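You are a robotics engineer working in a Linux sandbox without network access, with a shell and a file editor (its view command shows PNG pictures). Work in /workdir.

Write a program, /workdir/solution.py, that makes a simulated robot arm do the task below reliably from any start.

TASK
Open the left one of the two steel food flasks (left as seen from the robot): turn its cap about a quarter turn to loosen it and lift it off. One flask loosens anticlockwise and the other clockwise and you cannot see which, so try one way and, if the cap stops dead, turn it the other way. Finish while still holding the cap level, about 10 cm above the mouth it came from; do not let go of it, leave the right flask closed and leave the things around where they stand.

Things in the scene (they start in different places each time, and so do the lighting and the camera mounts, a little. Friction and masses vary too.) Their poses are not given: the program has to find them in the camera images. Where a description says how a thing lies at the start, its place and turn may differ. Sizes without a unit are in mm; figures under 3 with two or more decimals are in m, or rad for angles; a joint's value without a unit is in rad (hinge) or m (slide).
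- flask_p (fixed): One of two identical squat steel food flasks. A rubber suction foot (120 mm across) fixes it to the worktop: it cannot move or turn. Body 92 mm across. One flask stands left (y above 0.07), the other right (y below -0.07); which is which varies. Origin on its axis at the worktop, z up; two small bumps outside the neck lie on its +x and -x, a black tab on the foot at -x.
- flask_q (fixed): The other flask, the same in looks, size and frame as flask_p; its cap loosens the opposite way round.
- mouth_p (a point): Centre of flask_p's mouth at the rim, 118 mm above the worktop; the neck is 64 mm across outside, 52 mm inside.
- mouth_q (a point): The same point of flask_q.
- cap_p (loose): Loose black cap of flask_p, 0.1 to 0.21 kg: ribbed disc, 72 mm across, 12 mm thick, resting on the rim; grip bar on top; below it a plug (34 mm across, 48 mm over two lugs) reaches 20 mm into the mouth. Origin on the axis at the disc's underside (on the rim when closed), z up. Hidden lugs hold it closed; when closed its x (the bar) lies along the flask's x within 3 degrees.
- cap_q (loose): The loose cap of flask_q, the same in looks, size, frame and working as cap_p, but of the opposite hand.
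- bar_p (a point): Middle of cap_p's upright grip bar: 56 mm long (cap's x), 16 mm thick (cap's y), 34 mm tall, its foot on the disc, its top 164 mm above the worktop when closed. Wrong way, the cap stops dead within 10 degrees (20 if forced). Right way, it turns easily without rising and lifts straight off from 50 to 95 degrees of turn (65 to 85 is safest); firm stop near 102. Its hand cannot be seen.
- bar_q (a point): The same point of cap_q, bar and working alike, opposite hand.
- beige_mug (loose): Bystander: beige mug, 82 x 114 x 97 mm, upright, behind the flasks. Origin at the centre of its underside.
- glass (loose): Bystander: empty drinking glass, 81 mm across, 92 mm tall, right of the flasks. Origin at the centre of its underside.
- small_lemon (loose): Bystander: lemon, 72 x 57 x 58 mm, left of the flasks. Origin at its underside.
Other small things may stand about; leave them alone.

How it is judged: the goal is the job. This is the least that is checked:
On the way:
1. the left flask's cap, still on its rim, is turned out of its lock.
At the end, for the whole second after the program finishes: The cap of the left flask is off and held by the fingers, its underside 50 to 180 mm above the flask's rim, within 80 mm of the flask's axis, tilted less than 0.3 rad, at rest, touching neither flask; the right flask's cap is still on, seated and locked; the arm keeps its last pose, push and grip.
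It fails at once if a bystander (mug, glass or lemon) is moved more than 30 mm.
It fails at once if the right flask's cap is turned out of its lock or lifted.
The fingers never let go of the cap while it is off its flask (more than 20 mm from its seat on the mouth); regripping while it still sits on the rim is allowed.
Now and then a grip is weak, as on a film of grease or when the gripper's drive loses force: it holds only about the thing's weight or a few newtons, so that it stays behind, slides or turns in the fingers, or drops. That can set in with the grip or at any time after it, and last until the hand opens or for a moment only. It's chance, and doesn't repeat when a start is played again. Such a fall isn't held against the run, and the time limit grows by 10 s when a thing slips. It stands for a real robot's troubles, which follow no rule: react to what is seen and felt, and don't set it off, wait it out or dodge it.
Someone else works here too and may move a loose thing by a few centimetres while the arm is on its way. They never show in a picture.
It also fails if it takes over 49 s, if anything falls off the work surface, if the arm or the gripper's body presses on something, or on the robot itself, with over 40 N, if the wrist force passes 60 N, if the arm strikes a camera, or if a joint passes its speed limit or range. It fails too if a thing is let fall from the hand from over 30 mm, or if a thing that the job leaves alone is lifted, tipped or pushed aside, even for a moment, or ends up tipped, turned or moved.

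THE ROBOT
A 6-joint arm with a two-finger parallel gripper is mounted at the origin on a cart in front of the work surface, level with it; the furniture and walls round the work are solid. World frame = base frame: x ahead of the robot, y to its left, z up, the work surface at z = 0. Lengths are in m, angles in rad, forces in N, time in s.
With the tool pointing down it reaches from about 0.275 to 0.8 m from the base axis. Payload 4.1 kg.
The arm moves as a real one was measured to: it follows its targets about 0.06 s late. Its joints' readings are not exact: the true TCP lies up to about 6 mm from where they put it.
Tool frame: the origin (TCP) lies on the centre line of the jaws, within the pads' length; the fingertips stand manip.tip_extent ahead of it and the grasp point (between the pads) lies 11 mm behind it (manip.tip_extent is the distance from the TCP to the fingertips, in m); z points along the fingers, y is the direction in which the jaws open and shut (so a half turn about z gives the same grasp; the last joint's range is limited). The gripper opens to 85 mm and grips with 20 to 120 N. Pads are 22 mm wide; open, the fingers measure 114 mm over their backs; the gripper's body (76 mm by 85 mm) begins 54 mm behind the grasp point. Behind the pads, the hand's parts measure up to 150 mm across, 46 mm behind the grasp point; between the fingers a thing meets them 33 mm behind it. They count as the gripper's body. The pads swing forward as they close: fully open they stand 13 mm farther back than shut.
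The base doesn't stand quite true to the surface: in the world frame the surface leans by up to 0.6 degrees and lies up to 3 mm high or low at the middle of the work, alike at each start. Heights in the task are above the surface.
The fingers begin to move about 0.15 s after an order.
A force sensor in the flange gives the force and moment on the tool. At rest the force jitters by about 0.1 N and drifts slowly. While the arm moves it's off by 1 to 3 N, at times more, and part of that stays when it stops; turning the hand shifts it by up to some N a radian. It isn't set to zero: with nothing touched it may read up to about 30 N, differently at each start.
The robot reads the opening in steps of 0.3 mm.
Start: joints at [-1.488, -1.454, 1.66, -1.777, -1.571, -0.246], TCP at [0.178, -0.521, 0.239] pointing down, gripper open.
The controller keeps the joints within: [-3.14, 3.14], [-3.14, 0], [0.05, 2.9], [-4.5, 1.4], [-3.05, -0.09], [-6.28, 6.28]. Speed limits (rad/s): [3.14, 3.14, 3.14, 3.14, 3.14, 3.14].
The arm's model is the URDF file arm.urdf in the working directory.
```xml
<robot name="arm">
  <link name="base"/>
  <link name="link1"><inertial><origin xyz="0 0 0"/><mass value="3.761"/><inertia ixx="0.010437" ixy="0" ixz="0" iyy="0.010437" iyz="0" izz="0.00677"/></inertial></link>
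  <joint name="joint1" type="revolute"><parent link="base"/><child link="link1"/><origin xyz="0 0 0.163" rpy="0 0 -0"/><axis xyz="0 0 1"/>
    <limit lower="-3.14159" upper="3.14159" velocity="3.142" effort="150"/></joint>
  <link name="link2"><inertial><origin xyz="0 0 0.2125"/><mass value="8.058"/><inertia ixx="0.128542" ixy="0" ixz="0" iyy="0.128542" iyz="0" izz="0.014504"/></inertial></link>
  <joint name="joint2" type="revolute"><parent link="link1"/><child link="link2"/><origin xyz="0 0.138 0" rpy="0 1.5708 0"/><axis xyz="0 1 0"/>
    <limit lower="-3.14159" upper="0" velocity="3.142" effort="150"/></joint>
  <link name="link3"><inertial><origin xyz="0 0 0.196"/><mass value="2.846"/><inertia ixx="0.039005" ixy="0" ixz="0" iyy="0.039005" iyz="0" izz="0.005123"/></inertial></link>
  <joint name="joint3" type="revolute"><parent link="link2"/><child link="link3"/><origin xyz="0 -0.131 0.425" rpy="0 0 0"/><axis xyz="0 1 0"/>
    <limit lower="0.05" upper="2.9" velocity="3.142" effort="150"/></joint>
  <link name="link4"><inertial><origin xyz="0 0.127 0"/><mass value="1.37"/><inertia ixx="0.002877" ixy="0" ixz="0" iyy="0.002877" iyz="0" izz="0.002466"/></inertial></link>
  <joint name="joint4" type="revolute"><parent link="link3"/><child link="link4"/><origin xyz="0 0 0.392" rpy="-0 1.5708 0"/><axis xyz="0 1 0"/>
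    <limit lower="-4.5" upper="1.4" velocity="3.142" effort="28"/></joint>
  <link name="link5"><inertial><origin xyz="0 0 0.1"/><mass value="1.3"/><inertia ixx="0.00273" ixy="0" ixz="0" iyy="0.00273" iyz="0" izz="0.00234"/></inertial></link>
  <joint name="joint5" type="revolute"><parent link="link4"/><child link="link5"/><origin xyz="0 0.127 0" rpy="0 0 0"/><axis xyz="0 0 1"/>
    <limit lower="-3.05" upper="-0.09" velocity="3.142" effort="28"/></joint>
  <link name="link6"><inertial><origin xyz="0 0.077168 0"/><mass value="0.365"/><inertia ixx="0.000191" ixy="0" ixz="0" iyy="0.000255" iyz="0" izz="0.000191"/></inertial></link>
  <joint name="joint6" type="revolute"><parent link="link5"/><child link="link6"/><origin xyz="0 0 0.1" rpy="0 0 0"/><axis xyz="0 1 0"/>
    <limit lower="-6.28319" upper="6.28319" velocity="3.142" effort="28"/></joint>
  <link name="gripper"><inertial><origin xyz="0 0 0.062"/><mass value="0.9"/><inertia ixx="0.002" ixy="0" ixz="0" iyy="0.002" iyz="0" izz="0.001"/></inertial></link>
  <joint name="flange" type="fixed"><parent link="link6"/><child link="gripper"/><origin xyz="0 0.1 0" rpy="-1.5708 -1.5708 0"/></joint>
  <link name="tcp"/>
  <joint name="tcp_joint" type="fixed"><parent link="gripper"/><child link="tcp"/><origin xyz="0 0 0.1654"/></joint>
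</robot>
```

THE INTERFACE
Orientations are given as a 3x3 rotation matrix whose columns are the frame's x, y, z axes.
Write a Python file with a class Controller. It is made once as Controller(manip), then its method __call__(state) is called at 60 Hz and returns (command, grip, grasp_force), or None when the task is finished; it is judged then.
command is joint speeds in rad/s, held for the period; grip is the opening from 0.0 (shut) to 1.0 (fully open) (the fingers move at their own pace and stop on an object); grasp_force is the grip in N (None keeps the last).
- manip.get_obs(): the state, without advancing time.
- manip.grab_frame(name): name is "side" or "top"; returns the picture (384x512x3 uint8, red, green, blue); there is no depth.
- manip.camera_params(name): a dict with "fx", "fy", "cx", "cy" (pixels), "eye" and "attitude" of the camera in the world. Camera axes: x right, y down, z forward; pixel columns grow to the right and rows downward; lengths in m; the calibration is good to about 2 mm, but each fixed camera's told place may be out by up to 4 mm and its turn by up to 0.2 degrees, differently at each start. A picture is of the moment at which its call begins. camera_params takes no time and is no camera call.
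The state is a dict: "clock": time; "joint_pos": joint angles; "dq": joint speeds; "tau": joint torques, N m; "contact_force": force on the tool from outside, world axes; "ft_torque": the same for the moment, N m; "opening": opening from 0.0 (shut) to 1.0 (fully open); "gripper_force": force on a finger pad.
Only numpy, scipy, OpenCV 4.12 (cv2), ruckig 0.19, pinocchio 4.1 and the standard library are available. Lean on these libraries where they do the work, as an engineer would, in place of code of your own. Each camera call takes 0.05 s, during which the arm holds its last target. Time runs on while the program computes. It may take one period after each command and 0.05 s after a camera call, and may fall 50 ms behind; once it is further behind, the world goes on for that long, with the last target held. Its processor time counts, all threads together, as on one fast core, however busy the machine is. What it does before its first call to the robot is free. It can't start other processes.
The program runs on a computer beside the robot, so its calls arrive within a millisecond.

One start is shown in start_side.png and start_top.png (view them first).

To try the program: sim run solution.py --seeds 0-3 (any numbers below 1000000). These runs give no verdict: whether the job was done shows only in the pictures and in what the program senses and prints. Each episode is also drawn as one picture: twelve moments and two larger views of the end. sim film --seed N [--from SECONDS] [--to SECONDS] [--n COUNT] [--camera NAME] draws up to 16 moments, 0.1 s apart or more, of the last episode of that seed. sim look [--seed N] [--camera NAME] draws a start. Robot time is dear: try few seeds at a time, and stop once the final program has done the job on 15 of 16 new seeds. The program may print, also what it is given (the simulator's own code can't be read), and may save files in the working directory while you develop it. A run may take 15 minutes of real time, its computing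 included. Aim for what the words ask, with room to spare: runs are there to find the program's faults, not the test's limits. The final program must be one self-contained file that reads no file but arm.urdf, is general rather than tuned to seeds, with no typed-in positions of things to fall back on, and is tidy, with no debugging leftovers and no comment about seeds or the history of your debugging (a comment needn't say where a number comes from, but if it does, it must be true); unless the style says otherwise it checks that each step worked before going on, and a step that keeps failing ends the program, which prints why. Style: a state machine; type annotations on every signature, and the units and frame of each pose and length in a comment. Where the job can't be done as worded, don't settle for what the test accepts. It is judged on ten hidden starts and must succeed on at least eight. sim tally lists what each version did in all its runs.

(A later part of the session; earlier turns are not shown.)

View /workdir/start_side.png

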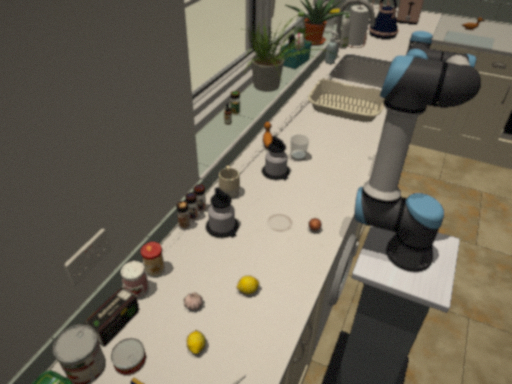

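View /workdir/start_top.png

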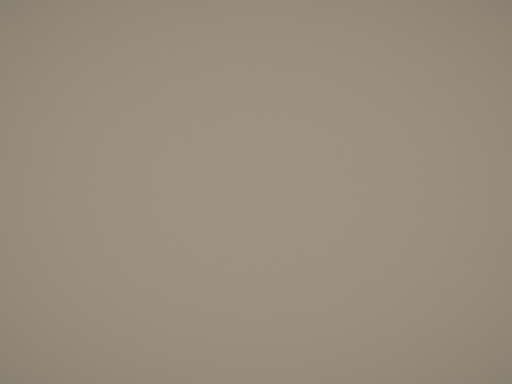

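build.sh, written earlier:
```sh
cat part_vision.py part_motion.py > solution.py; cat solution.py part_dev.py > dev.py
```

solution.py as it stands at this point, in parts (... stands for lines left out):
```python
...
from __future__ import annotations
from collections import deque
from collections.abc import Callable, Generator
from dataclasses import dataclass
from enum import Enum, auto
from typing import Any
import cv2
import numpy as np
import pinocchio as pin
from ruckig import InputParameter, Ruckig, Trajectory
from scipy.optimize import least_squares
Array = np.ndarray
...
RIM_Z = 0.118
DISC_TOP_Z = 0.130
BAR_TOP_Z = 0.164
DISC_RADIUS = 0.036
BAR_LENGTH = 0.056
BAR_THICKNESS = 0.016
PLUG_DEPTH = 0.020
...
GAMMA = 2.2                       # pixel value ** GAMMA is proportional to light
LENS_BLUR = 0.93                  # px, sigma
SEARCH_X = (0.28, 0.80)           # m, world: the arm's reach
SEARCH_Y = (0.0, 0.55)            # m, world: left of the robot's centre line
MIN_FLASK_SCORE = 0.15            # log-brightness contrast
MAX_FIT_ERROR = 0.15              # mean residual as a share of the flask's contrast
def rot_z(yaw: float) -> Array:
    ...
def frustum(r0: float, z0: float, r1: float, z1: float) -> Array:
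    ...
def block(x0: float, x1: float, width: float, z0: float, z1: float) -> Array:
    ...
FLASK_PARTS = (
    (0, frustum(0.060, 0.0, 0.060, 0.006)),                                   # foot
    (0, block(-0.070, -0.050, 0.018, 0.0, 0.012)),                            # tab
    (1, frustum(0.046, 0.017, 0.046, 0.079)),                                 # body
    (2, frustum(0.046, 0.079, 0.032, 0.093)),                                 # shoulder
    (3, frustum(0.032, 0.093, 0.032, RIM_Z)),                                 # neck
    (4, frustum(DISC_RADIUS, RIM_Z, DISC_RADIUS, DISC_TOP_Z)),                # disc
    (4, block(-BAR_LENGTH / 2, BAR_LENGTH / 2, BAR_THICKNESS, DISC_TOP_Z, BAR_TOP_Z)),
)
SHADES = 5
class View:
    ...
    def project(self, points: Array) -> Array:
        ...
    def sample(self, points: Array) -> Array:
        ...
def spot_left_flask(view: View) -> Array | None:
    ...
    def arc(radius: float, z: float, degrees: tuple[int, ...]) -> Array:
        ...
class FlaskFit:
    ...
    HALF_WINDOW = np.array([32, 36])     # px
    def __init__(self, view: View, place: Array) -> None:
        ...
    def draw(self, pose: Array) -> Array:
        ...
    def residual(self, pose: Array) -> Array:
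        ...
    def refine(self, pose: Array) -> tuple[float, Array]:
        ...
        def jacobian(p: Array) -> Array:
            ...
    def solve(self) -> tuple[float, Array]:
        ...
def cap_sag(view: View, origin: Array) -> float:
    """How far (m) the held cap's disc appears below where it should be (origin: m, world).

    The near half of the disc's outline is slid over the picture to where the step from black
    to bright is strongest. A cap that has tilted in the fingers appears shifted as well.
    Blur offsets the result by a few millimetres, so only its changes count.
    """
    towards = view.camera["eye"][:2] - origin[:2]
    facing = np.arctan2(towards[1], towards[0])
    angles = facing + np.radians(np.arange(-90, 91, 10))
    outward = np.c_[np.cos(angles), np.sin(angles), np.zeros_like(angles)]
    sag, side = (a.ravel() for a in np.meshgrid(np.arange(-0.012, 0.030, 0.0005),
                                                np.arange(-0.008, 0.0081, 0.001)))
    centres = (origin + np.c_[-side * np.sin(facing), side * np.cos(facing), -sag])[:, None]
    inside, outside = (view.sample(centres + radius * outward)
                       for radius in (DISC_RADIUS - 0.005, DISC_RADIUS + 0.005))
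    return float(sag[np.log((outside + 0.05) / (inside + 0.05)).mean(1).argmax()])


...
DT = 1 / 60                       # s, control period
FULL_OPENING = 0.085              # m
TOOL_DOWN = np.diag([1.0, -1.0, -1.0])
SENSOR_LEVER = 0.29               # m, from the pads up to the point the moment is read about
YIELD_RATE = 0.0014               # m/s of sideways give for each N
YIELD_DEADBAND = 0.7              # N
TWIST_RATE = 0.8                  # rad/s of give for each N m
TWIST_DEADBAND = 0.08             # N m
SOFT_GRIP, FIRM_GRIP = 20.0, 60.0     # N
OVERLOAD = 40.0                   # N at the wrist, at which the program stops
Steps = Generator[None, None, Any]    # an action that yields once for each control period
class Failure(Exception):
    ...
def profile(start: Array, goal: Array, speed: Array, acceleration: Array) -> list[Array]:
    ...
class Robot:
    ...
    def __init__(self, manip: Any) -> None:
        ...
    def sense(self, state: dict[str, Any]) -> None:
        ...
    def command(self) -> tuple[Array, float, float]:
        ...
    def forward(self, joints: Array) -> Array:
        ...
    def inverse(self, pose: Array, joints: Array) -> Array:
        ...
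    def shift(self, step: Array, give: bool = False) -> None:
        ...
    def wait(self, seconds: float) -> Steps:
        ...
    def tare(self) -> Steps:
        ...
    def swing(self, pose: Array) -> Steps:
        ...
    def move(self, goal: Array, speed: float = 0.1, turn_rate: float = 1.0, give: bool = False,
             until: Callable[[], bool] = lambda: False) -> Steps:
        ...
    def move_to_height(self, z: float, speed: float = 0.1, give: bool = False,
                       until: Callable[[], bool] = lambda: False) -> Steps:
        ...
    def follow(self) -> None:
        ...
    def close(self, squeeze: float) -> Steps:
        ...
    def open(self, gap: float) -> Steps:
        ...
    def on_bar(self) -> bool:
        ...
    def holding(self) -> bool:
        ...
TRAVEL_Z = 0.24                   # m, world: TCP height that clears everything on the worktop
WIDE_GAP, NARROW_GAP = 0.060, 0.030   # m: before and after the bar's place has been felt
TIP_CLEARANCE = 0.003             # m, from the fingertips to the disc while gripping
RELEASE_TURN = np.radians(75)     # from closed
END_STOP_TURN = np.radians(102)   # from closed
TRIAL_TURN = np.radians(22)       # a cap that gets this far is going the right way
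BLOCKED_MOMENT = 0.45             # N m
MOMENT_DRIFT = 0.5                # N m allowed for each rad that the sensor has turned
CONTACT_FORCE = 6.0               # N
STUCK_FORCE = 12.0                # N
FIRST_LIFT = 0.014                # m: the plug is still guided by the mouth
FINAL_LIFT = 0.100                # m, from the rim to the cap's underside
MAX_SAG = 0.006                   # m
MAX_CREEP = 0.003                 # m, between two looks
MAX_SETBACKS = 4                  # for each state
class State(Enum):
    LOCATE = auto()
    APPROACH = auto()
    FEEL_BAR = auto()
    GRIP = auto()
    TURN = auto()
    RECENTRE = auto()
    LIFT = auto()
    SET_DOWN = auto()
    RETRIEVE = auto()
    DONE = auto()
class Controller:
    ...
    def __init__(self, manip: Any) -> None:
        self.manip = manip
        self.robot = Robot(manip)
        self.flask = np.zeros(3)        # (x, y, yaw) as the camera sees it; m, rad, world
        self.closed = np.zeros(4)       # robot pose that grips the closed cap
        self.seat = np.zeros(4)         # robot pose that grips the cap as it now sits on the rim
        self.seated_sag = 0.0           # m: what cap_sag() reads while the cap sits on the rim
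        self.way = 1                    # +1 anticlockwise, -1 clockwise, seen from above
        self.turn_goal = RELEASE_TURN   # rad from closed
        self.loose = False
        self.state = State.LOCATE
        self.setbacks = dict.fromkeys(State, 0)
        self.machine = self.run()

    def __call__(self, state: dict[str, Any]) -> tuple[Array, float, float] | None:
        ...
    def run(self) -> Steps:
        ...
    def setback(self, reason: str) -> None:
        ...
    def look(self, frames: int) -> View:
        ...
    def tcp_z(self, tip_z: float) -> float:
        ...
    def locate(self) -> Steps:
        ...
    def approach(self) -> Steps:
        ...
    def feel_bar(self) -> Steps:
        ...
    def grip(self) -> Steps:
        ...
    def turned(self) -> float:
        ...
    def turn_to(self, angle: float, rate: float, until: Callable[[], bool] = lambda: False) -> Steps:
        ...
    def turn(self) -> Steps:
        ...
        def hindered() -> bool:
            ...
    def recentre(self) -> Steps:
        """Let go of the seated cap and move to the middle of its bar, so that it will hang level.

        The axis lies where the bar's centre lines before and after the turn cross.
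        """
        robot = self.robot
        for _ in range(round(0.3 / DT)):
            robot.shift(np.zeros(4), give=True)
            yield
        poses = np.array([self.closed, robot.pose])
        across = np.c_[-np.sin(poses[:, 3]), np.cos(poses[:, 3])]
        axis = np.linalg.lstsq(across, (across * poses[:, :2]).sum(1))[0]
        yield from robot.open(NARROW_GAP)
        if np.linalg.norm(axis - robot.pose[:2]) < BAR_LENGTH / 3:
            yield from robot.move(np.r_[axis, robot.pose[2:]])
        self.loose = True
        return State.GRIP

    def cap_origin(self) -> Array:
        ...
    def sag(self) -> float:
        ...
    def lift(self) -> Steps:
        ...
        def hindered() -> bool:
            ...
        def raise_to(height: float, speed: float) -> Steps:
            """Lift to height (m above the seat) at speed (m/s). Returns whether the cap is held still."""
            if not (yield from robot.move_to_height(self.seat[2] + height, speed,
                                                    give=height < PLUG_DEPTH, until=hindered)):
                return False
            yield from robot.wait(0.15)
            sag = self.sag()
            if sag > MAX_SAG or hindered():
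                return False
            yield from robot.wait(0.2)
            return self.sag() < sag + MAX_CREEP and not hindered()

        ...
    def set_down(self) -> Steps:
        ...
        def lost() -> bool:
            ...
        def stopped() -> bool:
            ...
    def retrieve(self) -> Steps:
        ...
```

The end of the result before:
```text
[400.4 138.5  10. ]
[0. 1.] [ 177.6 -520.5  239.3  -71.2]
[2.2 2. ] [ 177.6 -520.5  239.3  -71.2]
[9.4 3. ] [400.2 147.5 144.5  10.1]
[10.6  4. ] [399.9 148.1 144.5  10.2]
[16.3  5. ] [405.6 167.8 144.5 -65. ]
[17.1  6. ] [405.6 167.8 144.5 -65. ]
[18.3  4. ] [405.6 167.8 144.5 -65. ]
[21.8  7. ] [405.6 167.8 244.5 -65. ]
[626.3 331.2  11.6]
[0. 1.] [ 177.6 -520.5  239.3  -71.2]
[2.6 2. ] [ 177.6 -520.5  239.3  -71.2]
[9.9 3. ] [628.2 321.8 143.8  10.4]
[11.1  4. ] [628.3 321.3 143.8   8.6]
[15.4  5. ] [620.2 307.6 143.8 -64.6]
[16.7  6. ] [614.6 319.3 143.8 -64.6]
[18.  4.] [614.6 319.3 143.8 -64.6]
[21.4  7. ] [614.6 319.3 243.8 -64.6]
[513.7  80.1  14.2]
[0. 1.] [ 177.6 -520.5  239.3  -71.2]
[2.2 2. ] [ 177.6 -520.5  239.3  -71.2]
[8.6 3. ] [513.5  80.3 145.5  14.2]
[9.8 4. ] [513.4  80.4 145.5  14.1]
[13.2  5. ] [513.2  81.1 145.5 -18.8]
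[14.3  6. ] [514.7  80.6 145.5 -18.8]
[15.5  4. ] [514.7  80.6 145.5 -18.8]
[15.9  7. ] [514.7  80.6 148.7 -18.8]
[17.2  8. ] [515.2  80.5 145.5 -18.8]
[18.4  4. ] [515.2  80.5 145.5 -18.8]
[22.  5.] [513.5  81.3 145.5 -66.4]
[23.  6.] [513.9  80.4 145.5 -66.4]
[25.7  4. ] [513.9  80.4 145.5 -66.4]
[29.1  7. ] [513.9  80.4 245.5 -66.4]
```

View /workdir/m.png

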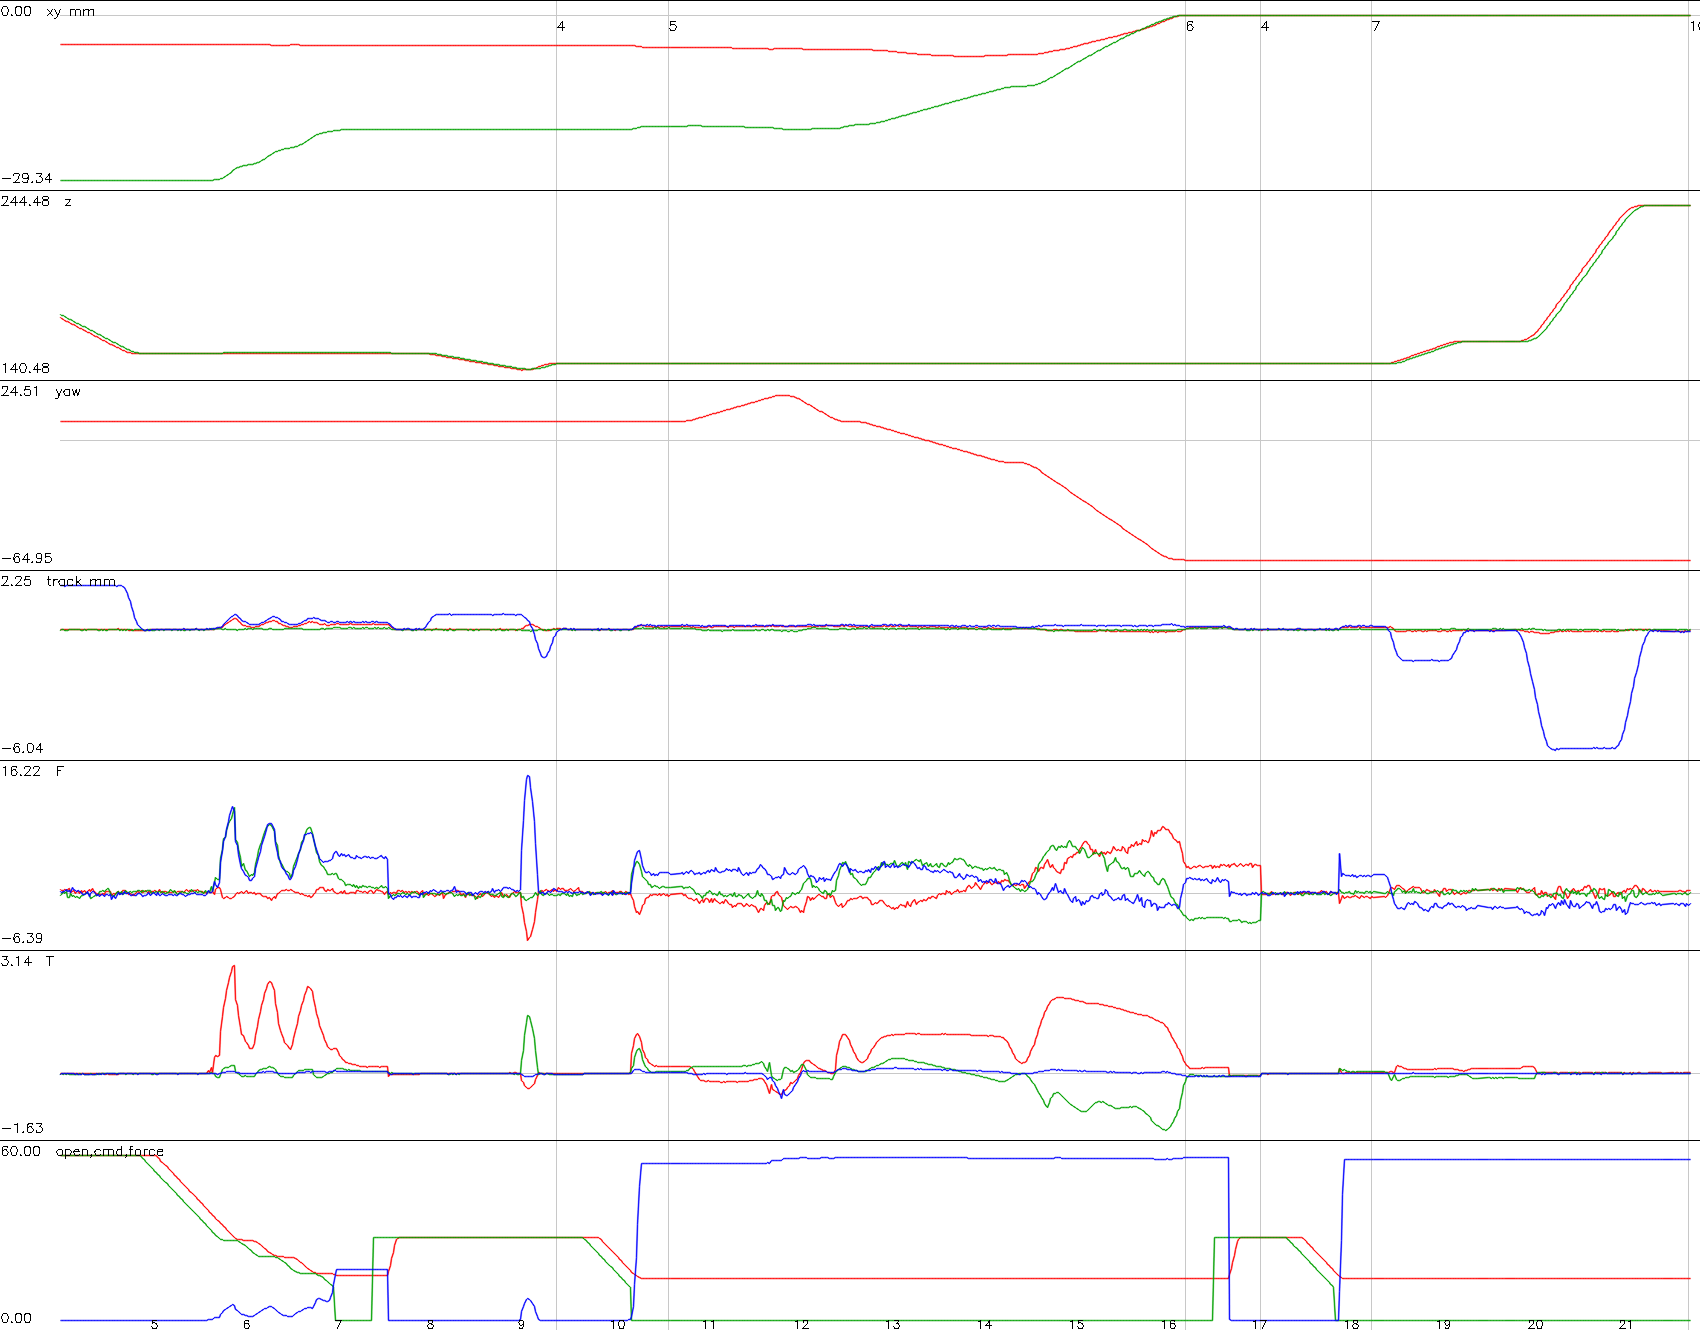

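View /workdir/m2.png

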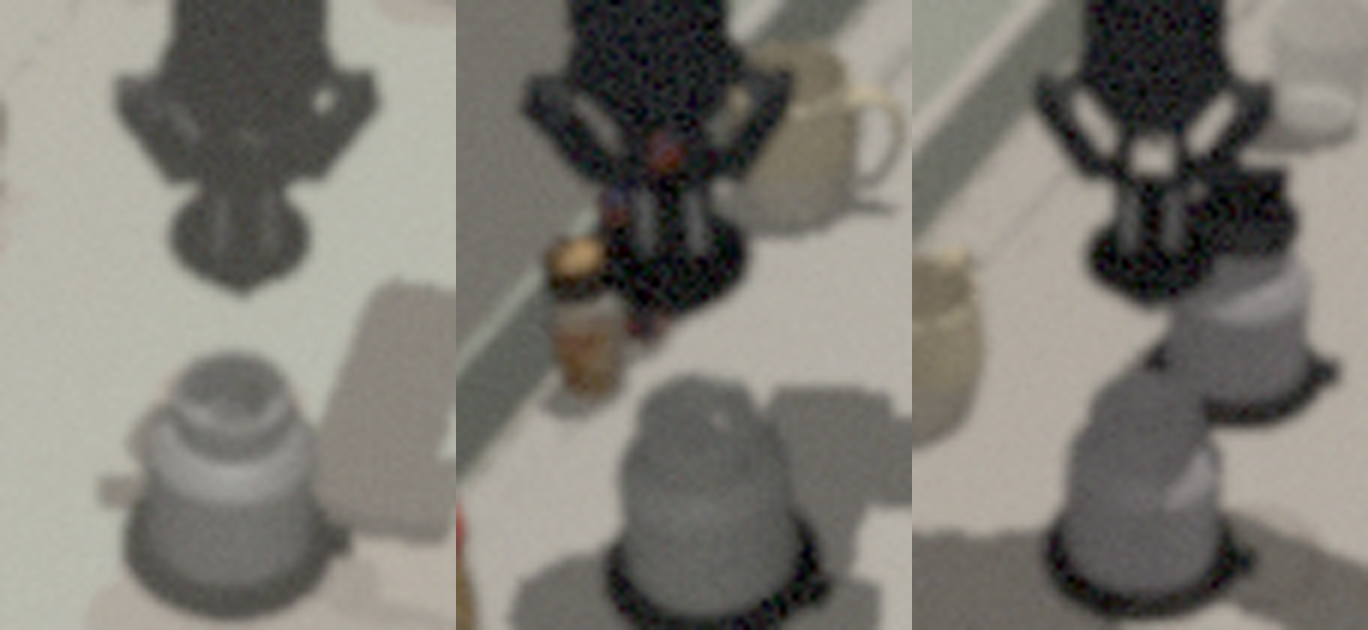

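```bash
cd /workdir; python - <<'E'
s=open('part_motion.py').read()
def R(a,b):
    global s
    assert s.count(a)==1,a
    s=s.replace(a,b)
R("< BAR_LENGTH / 3","< BAR_LENGTH / 2")
R("""    return float(sag[np.log((outside + 0.05) / (inside + 0.05)).mean(1).argmax()])
""","""    step = np.log((outside + 0.05) / (inside + 0.05)).mean(1)
    return float(np.average(sag, weights=np.maximum(step - 0.9 * step.max(), 0.0) + 1e-12))
""")
R("""        self.way = 1 ""","""        self.last_sag: dict[float, float] = {}      # m, seen at each height (m) of the last lift
        self.way = 1 """)
R("""            if sag > MAX_SAG or hindered():
""","""            # A sag that comes back unchanged with a fresh grip is a dark thing behind the cap.
            repeated = abs(sag - self.last_sag.get(height, np.inf)) < MAX_CREEP
            self.last_sag[height] = sag
            if (sag > MAX_SAG and not repeated) or hindered():
""")
open('part_motion.py','w').write(s)
E
sh build.sh; python -c "
import numpy as np,glob
from solution import *
for n in sorted(glob.glob('logs/*.npz')):
    d=dict(np.load(n))
    if 'sg' in d: print(n,[(round(1e3*(o[2]-RIM_Z)),round(1e3*cap_sag(View(g,d),o),1)) for g,o in zip(d['sg'],d['so'])])
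"; awk 'length>104' solution.py; python -m pyflakes solution.py; sed -n '/^class State/,$p' solution.py
```

```text
logs/0.0632_1.1181.npz [(0, -7.9), (0, -6.6), (0, -5.4), (14, -5.8), (0, -5.0), (14, -5.1), (100, -5.6), (100, -5.5)]
logs/0.0658_1.1023.npz [(0, -5.8), (0, -6.1), (14, -5.5), (100, 8.9), (-1, -6.8), (0, -5.3), (14, -5.4), (100, -6.4), (100, -6.4)]
logs/0.0672_1.1157.npz [(0, -7.0), (0, -5.6), (14, -5.2), (100, 3.7), (0, -5.2), (14, -5.4), (100, -4.8), (100, -4.9)]
logs/0.0702_1.1042.npz [(0, 4.7), (0, 4.3), (14, 4.6), (14, 4.3), (100, 4.4), (100, 4.3)]
logs/0.0702_1.1298.npz [(0, -4.6), (0, -1.7), (14, -2.5), (100, 6.0), (0, -2.0), (14, -2.5), (100, -2.4), (100, -2.4)]
logs/0.0706_1.1362.npz [(0, -8.4), (0, -7.8), (14, -6.9), (14, -8.3), (100, -5.7), (100, -5.1)]
logs/0.0856_1.1215.npz [(0, -1.9), (0, -1.7), (14, 12.4), (-1, -2.9), (0, -1.9), (14, 0.0), (100, -2.4), (100, -2.4)]
logs/0.0931_1.1177.npz [(0, -6.1), (0, -5.8), (14, -6.7), (0, -5.6), (14, -6.1), (100, -6.7), (100, -6.6)]
logs/0.0967_1.1366.npz [(0, -5.8), (0, -5.6), (-1, -6.7), (0, -5.9), (0, -5.1), (14, -4.6), (14, -4.1), (100, -4.8), (100, -4.5)]
            """Lift to height (m above the seat) at speed (m/s). Returns whether the cap is held still."""
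class State(Enum):
    LOCATE = auto()
    APPROACH = auto()
    FEEL_BAR = auto()
    GRIP = auto()
    TURN = auto()
    RECENTRE = auto()
    LIFT = auto()
    SET_DOWN = auto()
    RETRIEVE = auto()
    DONE = auto()


class Controller:
    """The state machine. Each state is a generator that returns the next state."""

    def __init__(self, manip: Any) -> None:
        self.manip = manip
        self.robot = Robot(manip)
        self.flask = np.zeros(3)        # (x, y, yaw) as the camera sees it; m, rad, world
        self.closed = np.zeros(4)       # robot pose that grips the closed cap
        self.seat = np.zeros(4)         # robot pose that grips the cap as it now sits on the rim
        self.seated_sag = 0.0           # m: what cap_sag() reads while the cap sits on the rim
        self.last_sag: dict[float, float] = {}      # m, seen at each height (m) of the last lift
        self.way = 1                    # +1 anticlockwise, -1 clockwise, seen from above
        self.turn_goal = RELEASE_TURN   # rad from closed
        self.loose = False
        self.state = State.LOCATE
        self.setbacks = dict.fromkeys(State, 0)
        self.machine = self.run()

    def __call__(self, state: dict[str, Any]) -> tuple[Array, float, float] | None:
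        self.robot.sense(state)
        try:
            if np.linalg.norm(self.robot.force) > OVERLOAD:
                raise Failure("the force at the wrist is too high")
            next(self.machine)
        except StopIteration:
            print("Done: the left flask's cap is off and held above its mouth.")
            return None
        except Failure as failure:
            print(f"Stopped in {self.state.name}: {failure}.")
            return None
        return self.robot.command()

    def run(self) -> Steps:
        """Step through the states until the job is done."""
        states = {State.LOCATE: self.locate, State.APPROACH: self.approach,
                  State.FEEL_BAR: self.feel_bar, State.GRIP: self.grip, State.TURN: self.turn,
                  State.RECENTRE: self.recentre, State.LIFT: self.lift,
                  State.SET_DOWN: self.set_down, State.RETRIEVE: self.retrieve}
        while self.state is not State.DONE:
            self.state = yield from states[self.state]()

    def setback(self, reason: str) -> None:
        """Report that the present state did not work out; give up if it keeps failing."""
        self.setbacks[self.state] += 1
        if self.setbacks[self.state] > MAX_SETBACKS:
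            raise Failure(f"{reason}, after {MAX_SETBACKS} retries")
        print(f"{self.state.name}: {reason}.")

    def look(self, frames: int) -> View:
        """The side camera's view, averaged over some frames."""
        pictures = [self.manip.grab_frame("side") for _ in range(frames)]
        grey = np.mean(pictures, axis=(0, 3), dtype=np.float32) / 255
        return View(grey, self.manip.camera_params("side"))

    def tcp_z(self, tip_z: float) -> float:
        """The TCP height (m, world) that puts the shut fingertips at tip_z (m, world)."""
        return tip_z + self.manip.tip_extent

    def locate(self) -> Steps:
        """Find the left flask's axis and the heading of its bar."""
        yield
        view = self.look(4)
        place = spot_left_flask(view)
        if place is not None:
            error, self.flask = FlaskFit(view, place).solve()
            if error < MAX_FIT_ERROR:
                return State.APPROACH
        self.setback("no closed flask is seen on the left")
        return State.LOCATE

    def approach(self) -> Steps:
        """Bring the open hand above the cap, jaws across the bar."""
        self.robot.gap = WIDE_GAP
        yield from self.robot.swing(np.r_[self.flask[:2], TRAVEL_Z, self.flask[2]])
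        return State.FEEL_BAR

    def feel_bar(self) -> Steps:
        """Centre the hand on the bar by pinching it, then find its height by touching the disc."""
        robot = self.robot
        yield from robot.move_to_height(self.tcp_z(BAR_TOP_Z + 0.012))
        yield from robot.open(robot.gap)
        if not (yield from robot.move_to_height(self.tcp_z(DISC_TOP_Z + 0.013), 0.03,
                                                until=lambda: robot.force[2] > CONTACT_FORCE)):
            self.setback("a finger landed on the cap")
            robot.gap = FULL_OPENING
            return State.FEEL_BAR
        yield from robot.close(SOFT_GRIP)
        if not robot.on_bar():
            self.setback("the fingers do not find the bar on the flask")
            yield from robot.open(FULL_OPENING)
            return State.FEEL_BAR
        yield from robot.open(NARROW_GAP)
        if (yield from robot.move_to_height(self.tcp_z(DISC_TOP_Z - 0.014), 0.01,
                                            until=lambda: robot.force[2] > CONTACT_FORCE)):
            self.setback("the fingertips do not meet the disc")
            return State.FEEL_BAR
        yield from robot.move_to_height(robot.pose[2] + TIP_CLEARANCE + 0.001)
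        if not self.loose:
            self.closed = robot.pose
        return State.GRIP

    def grip(self) -> Steps:
        """Take a firm hold of the bar."""
        robot = self.robot
        yield from robot.open(NARROW_GAP)
        yield from robot.close(FIRM_GRIP)
        if not robot.holding():
            self.setback("the grip is weak")
            return State.GRIP
        self.seat = robot.pose
        self.seated_sag = cap_sag(self.look(2), self.cap_origin())
        return State.LIFT if self.loose else State.TURN

    def turned(self) -> float:
        """The hand's turn (rad) from closed, in the way being tried."""
        return self.way * (self.robot.pose[3] - self.closed[3])

    def turn_to(self, angle: float, rate: float, until: Callable[[], bool] = lambda: False) -> Steps:
        """Turn to angle (rad from closed) at rate (rad/s), following the cap's axis."""
        goal = np.r_[self.robot.pose[:3], self.closed[3] + self.way * angle]
        return (yield from self.robot.move(goal, turn_rate=rate, give=True, until=until))

    def turn(self) -> Steps:
        """Try one way; if the cap stops dead, turn it the other way."""
        robot = self.robot

        def hindered() -> bool:
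            limit = BLOCKED_MOMENT + MOMENT_DRIFT * abs(robot.pose[3] - self.seat[3])
            return -self.way * robot.moment[2] > limit or not robot.holding()

        free = self.turned() >= TRIAL_TURN or (yield from self.turn_to(TRIAL_TURN, 0.25, hindered))
        if free and (yield from self.turn_to(self.turn_goal, 0.6, hindered)):
            return State.RECENTRE
        if not robot.holding():
            self.setback("the grip gave way")
            yield from robot.open(NARROW_GAP)
            yield from self.turn_to(max(self.turned() - np.radians(5), 0.0), 0.5)
            return State.GRIP
        if free:    # the cap has met its end stop
            yield from self.turn_to(self.turned() - (END_STOP_TURN - RELEASE_TURN), 0.6)
            return State.RECENTRE
        if self.way < 0:
            self.setback("the cap turns neither way")
        yield from self.turn_to(0.0, 0.5)
        self.way = -self.way
        return State.TURN

    def recentre(self) -> Steps:
        """Let go of the seated cap and move to the middle of its bar, so that it will hang level.

        The axis lies where the bar's centre lines before and after the turn cross.
        """
        robot = self.robot
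        for _ in range(round(0.3 / DT)):
            robot.shift(np.zeros(4), give=True)
            yield
        poses = np.array([self.closed, robot.pose])
        across = np.c_[-np.sin(poses[:, 3]), np.cos(poses[:, 3])]
        axis = np.linalg.lstsq(across, (across * poses[:, :2]).sum(1))[0]
        yield from robot.open(NARROW_GAP)
        if np.linalg.norm(axis - robot.pose[:2]) < BAR_LENGTH / 2:
            yield from robot.move(np.r_[axis, robot.pose[2:]])
        self.loose = True
        return State.GRIP

    def cap_origin(self) -> Array:
        """Where the camera should see the gripped cap's origin (m, world)."""
        moved = self.robot.pose[:3] - np.r_[self.seat[:2], self.closed[2]]
        return np.r_[self.flask[:2], RIM_Z] + moved

    def sag(self) -> float:
        """How far (m) the cap has slid down in the fingers since they gripped it."""
        return cap_sag(self.look(2), self.cap_origin()) - self.seated_sag

    def lift(self) -> Steps:
        """Lift the cap straight up, looking on the way and at the top that it came along."""
        robot = self.robot

        def hindered() -> bool:
            return robot.force[2] < -STUCK_FORCE or not robot.holding()

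        def raise_to(height: float, speed: float) -> Steps:
            """Lift to height (m above the seat) at speed (m/s). Returns whether the cap is held still."""
            if not (yield from robot.move_to_height(self.seat[2] + height, speed,
                                                    give=height < PLUG_DEPTH, until=hindered)):
                return False
            yield from robot.wait(0.15)
            sag = self.sag()
            # A sag that comes back unchanged with a fresh grip is a dark thing behind the cap.
            repeated = abs(sag - self.last_sag.get(height, np.inf)) < MAX_CREEP
            self.last_sag[height] = sag
            if (sag > MAX_SAG and not repeated) or hindered():
                return False
            yield from robot.wait(0.2)
            return self.sag() < sag + MAX_CREEP and not hindered()

        if (yield from raise_to(FIRST_LIFT, 0.02)) and (yield from raise_to(FINAL_LIFT, 0.08)):
            return State.DONE
        if robot.force[2] < -STUCK_FORCE / 2 and robot.pose[2] < self.seat[2] + FIRST_LIFT:
            self.setback("the cap is still locked")    # so turn on to the end stop and back from it
            self.loose, self.turn_goal = False, self.turned() + RELEASE_TURN
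        else:
            self.setback("the cap slipped")
        return State.SET_DOWN

    def set_down(self) -> Steps:
        """Lower the cap back onto its rim, the way it came, in order to grip it afresh."""
        robot = self.robot

        def lost() -> bool:
            return robot.opening < BAR_THICKNESS / 2

        def stopped() -> bool:
            return lost() or robot.force[2] > CONTACT_FORCE

        near = min(self.seat[2] + PLUG_DEPTH + 0.03, robot.pose[2])
        yield from robot.move_to_height(near, 0.15, until=stopped)
        yield from robot.move_to_height(self.seat[2] - 0.001, 0.025, give=True, until=stopped)
        yield from robot.wait(0.15)
        if lost():
            return State.RETRIEVE
        if robot.pose[2] - self.seat[2] - max(self.sag(), 0.0) > FIRST_LIFT:
            yield from robot.move_to_height(self.seat[2] + FINAL_LIFT)
            raise Failure("the cap has shifted in the fingers and will not go back into the mouth")
        yield from robot.open(NARROW_GAP)
        if not (yield from robot.move_to_height(self.seat[2], 0.025, until=stopped)):
            return State.RETRIEVE
        return State.GRIP

    def retrieve(self) -> Steps:
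        """The cap has left the fingers: go back to the mouth and feel for it there."""
        robot = self.robot
        self.setback("the cap is out of the fingers")
        yield from robot.move_to_height(max(robot.pose[2], self.tcp_z(BAR_TOP_Z + 0.03)))
        robot.gap = WIDE_GAP
        yield from robot.move(np.r_[self.seat[:2], robot.pose[2], self.seat[3]])
        return State.FEEL_BAR
```

```bash
cd /workdir; sed -i 's|"""Lift to height (m above the seat) at speed (m/s). Returns whether the cap is held still."""|"""Lift to height (m above the seat) at speed (m/s). True if the cap is held still."""|' part_motion.py; sh build.sh; sim run solution.py --seeds 100-107 | tee r1.txt | grep -v -e drawn -e printed:
cat > mont.py <<'E'
import cv2,sys,re,numpy as np
T=[]
for s,f in re.findall(r'seed (\d+) drawn, picture: (\S+)',open(sys.argv[1]).read()):
    i=cv2.resize(cv2.imread(f)[775:1035,780:1000],None,fx=2.2,fy=2.2,interpolation=cv2.INTER_CUBIC); cv2.putText(i,s,(5,25),0,.8,(0,0,255),2); T.append(i)
while len(T)%4: T.append(0*T[0])
cv2.imwrite('m.png',np.vstack([np.hstack(T[i:i+4]) for i in range(0,len(T),4)])); print(len(T))
E
python mont.py r1.txt
```

View /workdir/m.png

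```text
seed 100: ran (21.04 s, 0.17 s of it while the program computed)
  peaks (forces smoothed over 0.04 s; joint_speed as a share of its limit): {'wrist_N': 8.4, 'joint_speed': 0.38}
    Done: the left flask's cap is off and held above its mouth.
seed 101: ran (24.82 s, 0.22 s of it while the program computed)
  peaks (forces smoothed over 0.04 s; joint_speed as a share of its limit): {'wrist_N': 12.71, 'joint_speed': 0.38}
    LIFT: the cap slipped.
    Done: the left flask's cap is off and held above its mouth.
seed 102: ran (21.24 s, 0.14 s of it while the program computed)
  peaks (forces smoothed over 0.04 s; joint_speed as a share of its limit): {'wrist_N': 16.03, 'joint_speed': 0.38}
    Done: the left flask's cap is off and held above its mouth.
seed 103: ran (23.16 s, 0.19 s of it while the program computed)
  peaks (forces smoothed over 0.04 s; joint_speed as a share of its limit): {'wrist_N': 10.81, 'joint_speed': 0.38}
    GRIP: the grip is weak.
    Done: the left flask's cap is off and held above its mouth.
seed 104: ran (21.22 s, 0.26 s of it while the program computed)
  peaks (forces smoothed over 0.04 s; joint_speed as a share of its limit): {'wrist_N': 10.71, 'joint_speed': 0.38}
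    Done: the left flask's cap is off and held above its mouth.
seed 105: ran (21.42 s, 0.24 s of it while the program computed)
  peaks (forces smoothed over 0.04 s; joint_speed as a share of its limit): {'wrist_N': 11.81, 'joint_speed': 0.38}
    Done: the left flask's cap is off and held above its mouth.
seed 106: ran (26.45 s, 0.13 s of it while the program computed)
  peaks (forces smoothed over 0.04 s; joint_speed as a share of its limit): {'wrist_N': 9.81, 'joint_speed': 0.38}
    GRIP: the grip is weak.
    GRIP: the grip is weak.
    GRIP: the grip is weak.
    Done: the left flask's cap is off and held above its mouth.
seed 107: ran (23.73 s, 0.22 s of it while the program computed)
  peaks (forces smoothed over 0.04 s; joint_speed as a share of its limit): {'wrist_N': 7.66, 'joint_speed': 0.38}
    LIFT: the cap slipped.
    Done: the left flask's cap is off and held above its mouth.
8 run
8
```

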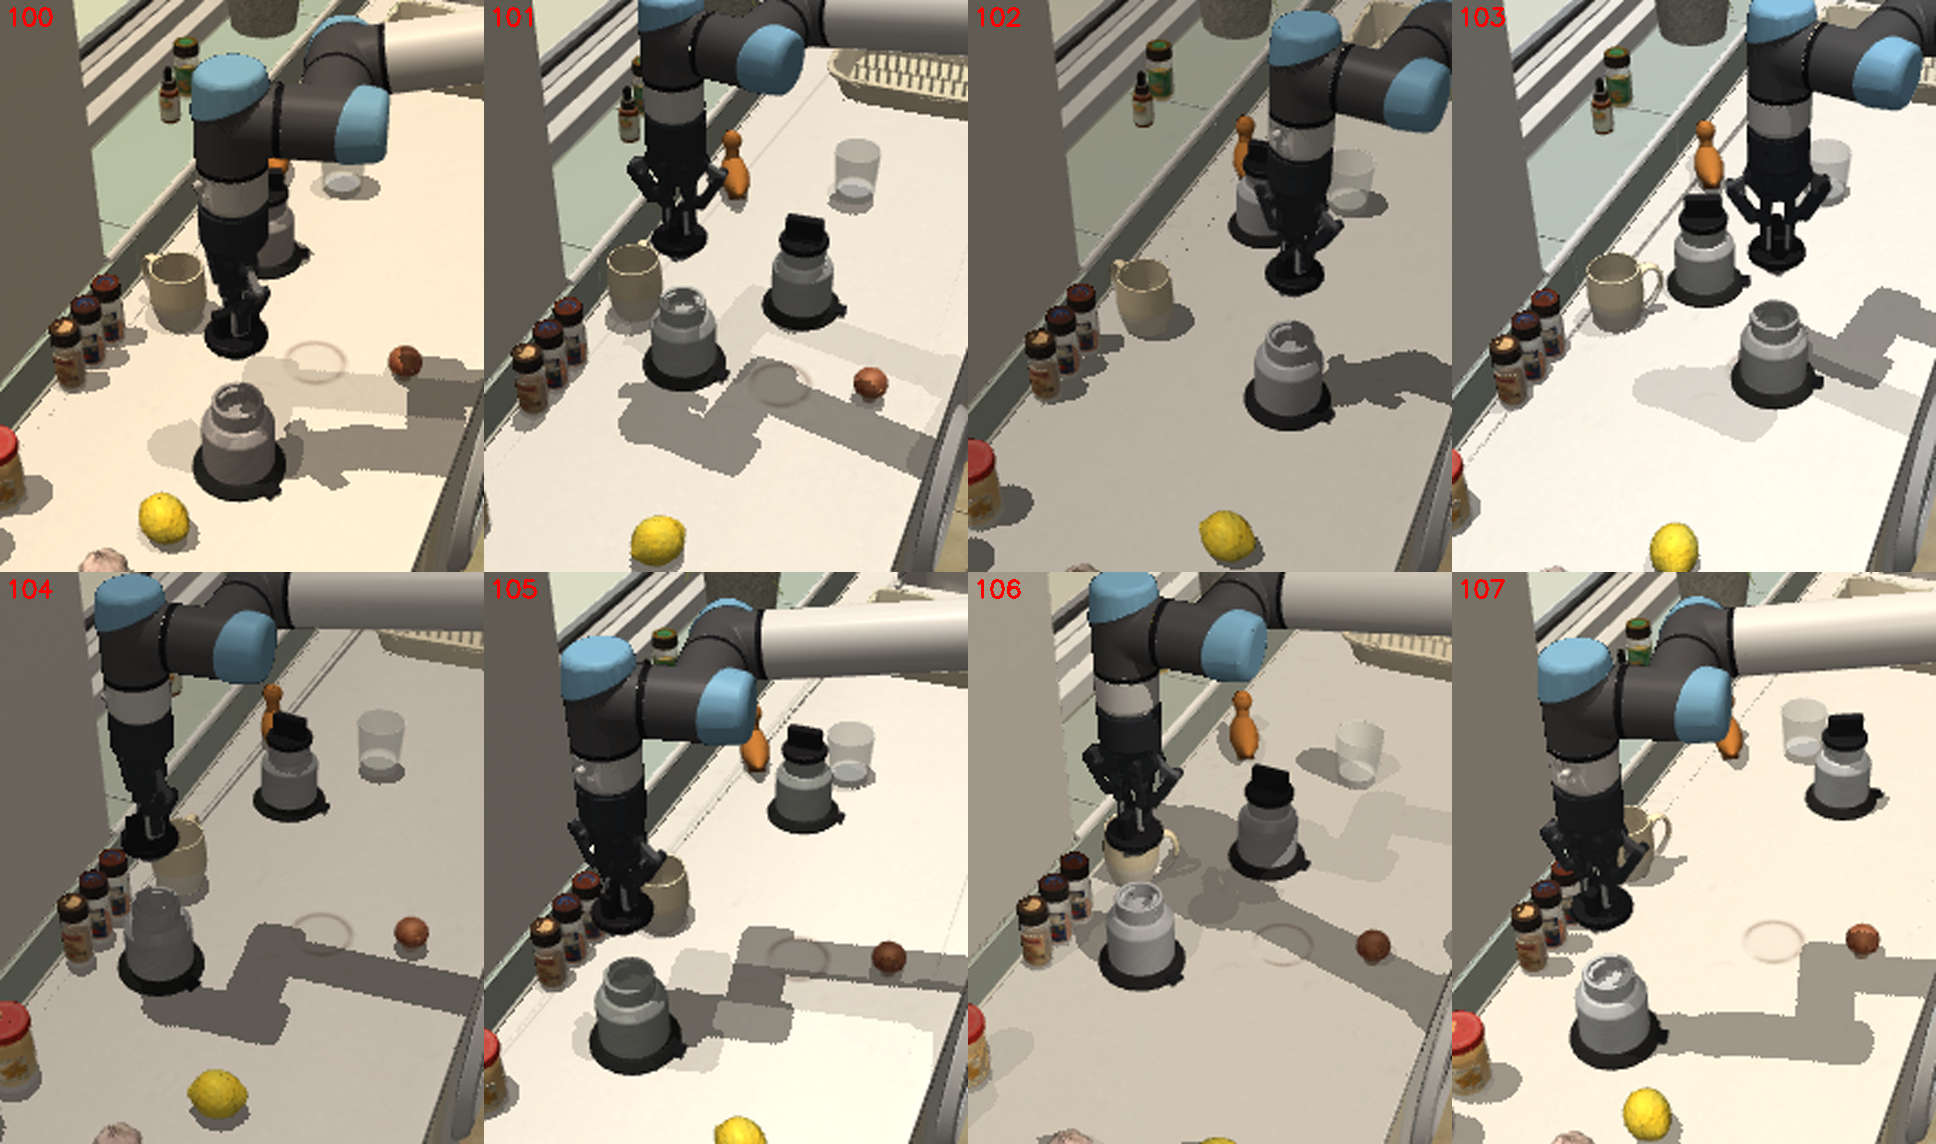

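```bash
cd /workdir; sim run solution.py --seeds 108-115 | tee r2.txt | grep -v -e drawn -e printed:; python mont.py r2.txt; sim tally
```

View /workdir/m.png

```text
seed 108: ran (20.7 s, 0.13 s of it while the program computed)
  peaks (forces smoothed over 0.04 s; joint_speed as a share of its limit): {'wrist_N': 8.24, 'joint_speed': 0.38}
    Done: the left flask's cap is off and held above its mouth.
seed 109: ran (21.86 s, 0.28 s of it while the program computed)
  peaks (forces smoothed over 0.04 s; joint_speed as a share of its limit): {'wrist_N': 8.84, 'joint_speed': 0.38}
    Done: the left flask's cap is off and held above its mouth.
seed 110: ran (22.99 s, 0.21 s of it while the program computed)
  peaks (forces smoothed over 0.04 s; joint_speed as a share of its limit): {'wrist_N': 12.06, 'joint_speed': 0.38}
    Done: the left flask's cap is off and held above its mouth.
seed 111: ran (21.29 s, 0.29 s of it while the program computed)
  peaks (forces smoothed over 0.04 s; joint_speed as a share of its limit): {'wrist_N': 14.54, 'joint_speed': 0.38}
    Done: the left flask's cap is off and held above its mouth.
seed 112: ran (21.52 s, 0.18 s of it while the program computed)
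  peaks (forces smoothed over 0.04 s; joint_speed as a share of its limit): {'wrist_N': 12.38, 'joint_speed': 0.38}
    Done: the left flask's cap is off and held above its mouth.
seed 113: ran (21.14 s, 0.24 s of it while the program computed)
  peaks (forces smoothed over 0.04 s; joint_speed as a share of its limit): {'wrist_N': 9.66, 'joint_speed': 0.38}
    Done: the left flask's cap is off and held above its mouth.
seed 114: ran (21.66 s, 0.24 s of it while the program computed)
  peaks (forces smoothed over 0.04 s; joint_speed as a share of its limit): {'wrist_N': 8.47, 'joint_speed': 0.38}
    Done: the left flask's cap is off and held above its mouth.
seed 115: ran (22.39 s, 0.17 s of it while the program computed)
  peaks (forces smoothed over 0.04 s; joint_speed as a share of its limit): {'wrist_N': 10.12, 'joint_speed': 0.38}
    Done: the left flask's cap is off and held above its mouth.
8 run
8
version 1, probe.py: 14 runs, on seeds 0-13; peak wrist force 0 N, highest fall 0 mm, largest shift of a thing to be left alone 0 mm
version 2, probe.py: 24 runs, on seeds 0-23; peak wrist force 0 N, highest fall 0 mm, largest shift of a thing to be left alone 0 mm
version 3, exp.py: 2 runs, on seeds 0-1; peak wrist force 12 N, highest fall 0 mm, largest shift of a thing to be left alone 0 mm
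version 4, dev.py: 6 runs, on seeds 2-7; peak wrist force 15 N, highest fall 0 mm, largest shift of a thing to be left alone 0 mm
version 5, inj.py: 6 runs, on seeds 2-7; peak wrist force 22 N, highest fall 66 mm, largest shift of a thing to be left alone 0 mm
version 6, inj.py: 3 runs, on seeds 14,19,22; peak wrist force 17 N, highest fall 0 mm, largest shift of a thing to be left alone 0 mm
version 7, solution.py as it stands: 16 runs, on seeds 100-115; peak wrist force 16 N, highest fall 0 mm, largest shift of a thing to be left alone 0 mm
```

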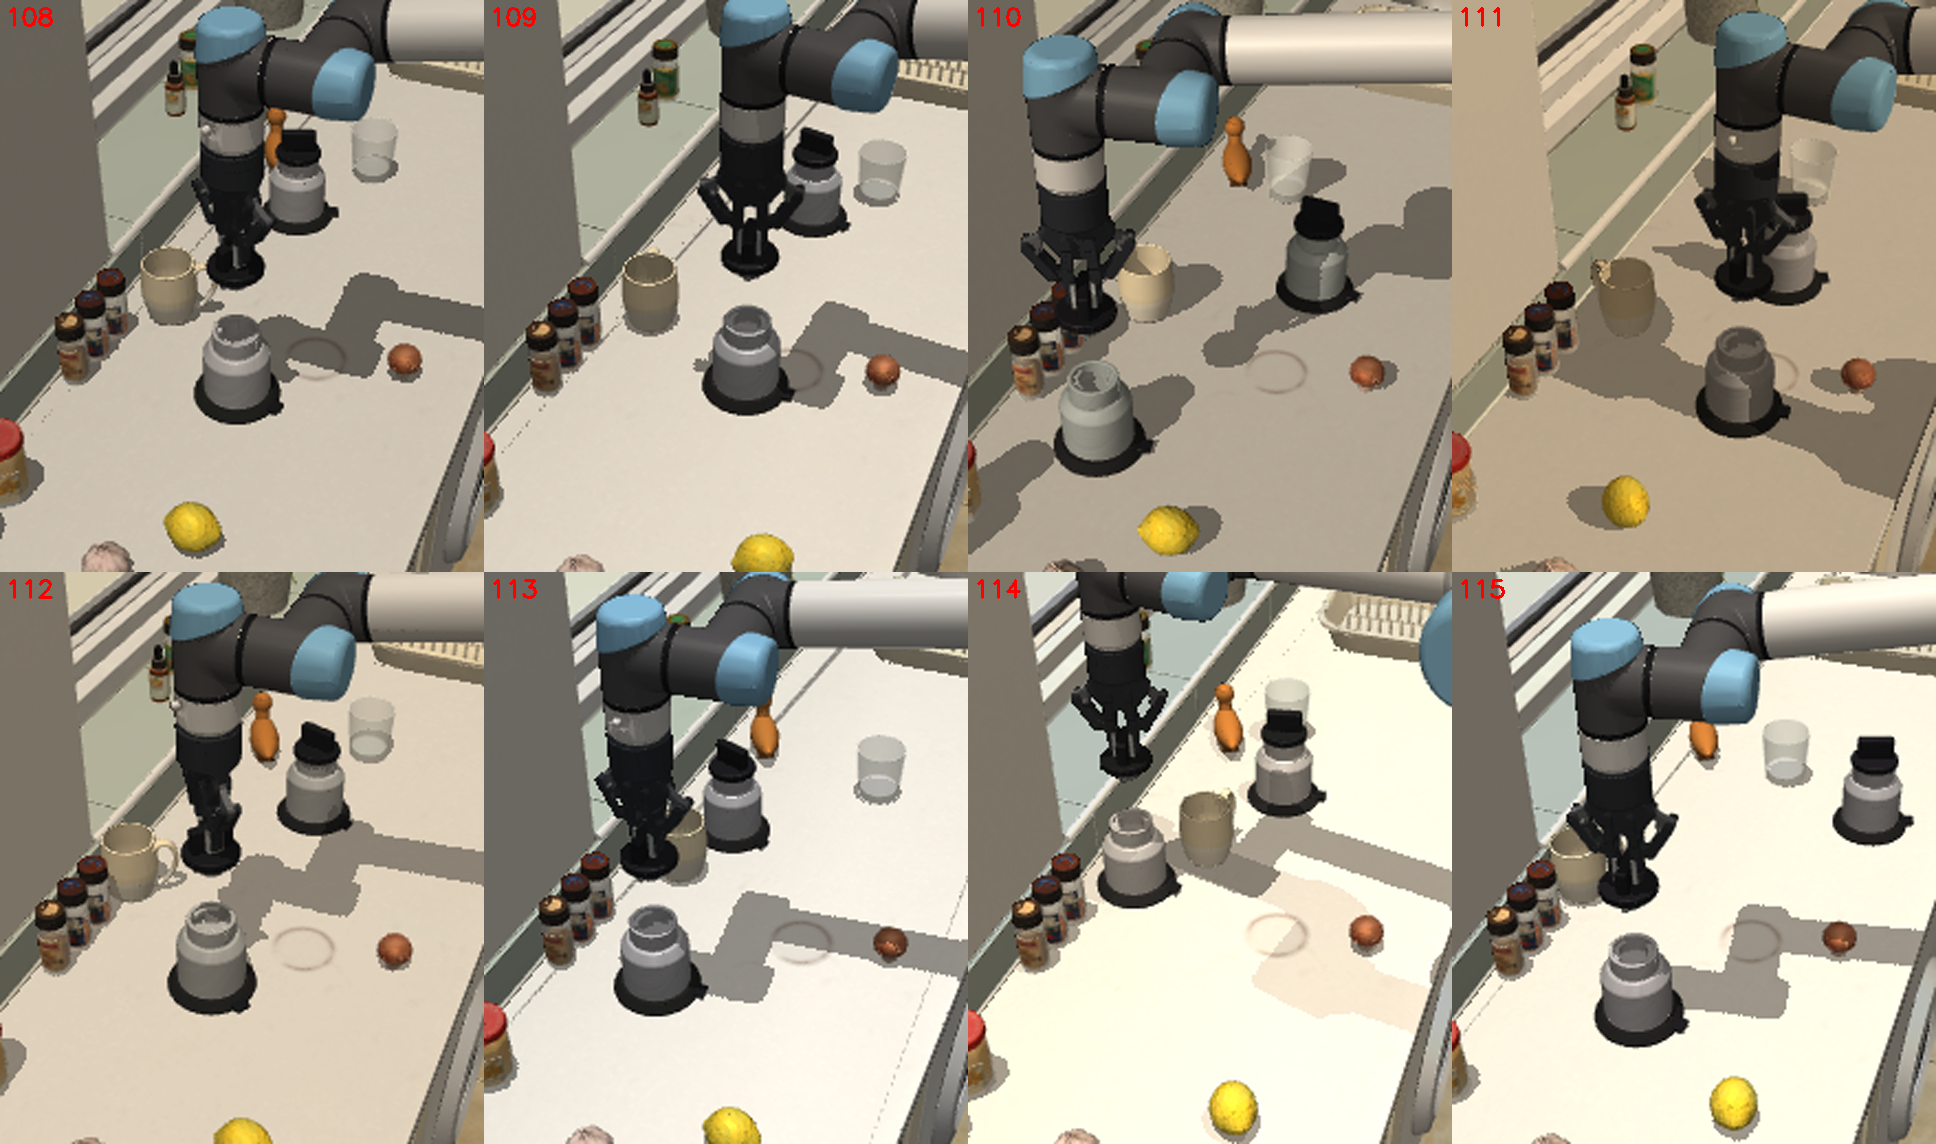

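```bash
cd /workdir; mkdir -p /tmp/scratch; mv part_*.py dev.py inj.py exp.py probe.py vis.py calib.py tv*.py plot.py mont.py build.sh G*.json m*.png r?.txt data logs /tmp/scratch/; rm -rf __pycache__; ls; grep -nE "seed|debug|savez|imwrite" solution.py; wc -l solution.py; sim tally | tail -1
```

```text
arm.urdf
pics
solution.py
start_side.png
start_top.png
648 solution.py
version 7, solution.py as it stands: 16 runs, on seeds 100-115; peak wrist force 16 N, highest fall 0 mm, largest shift of a thing to be left alone 0 mm
```

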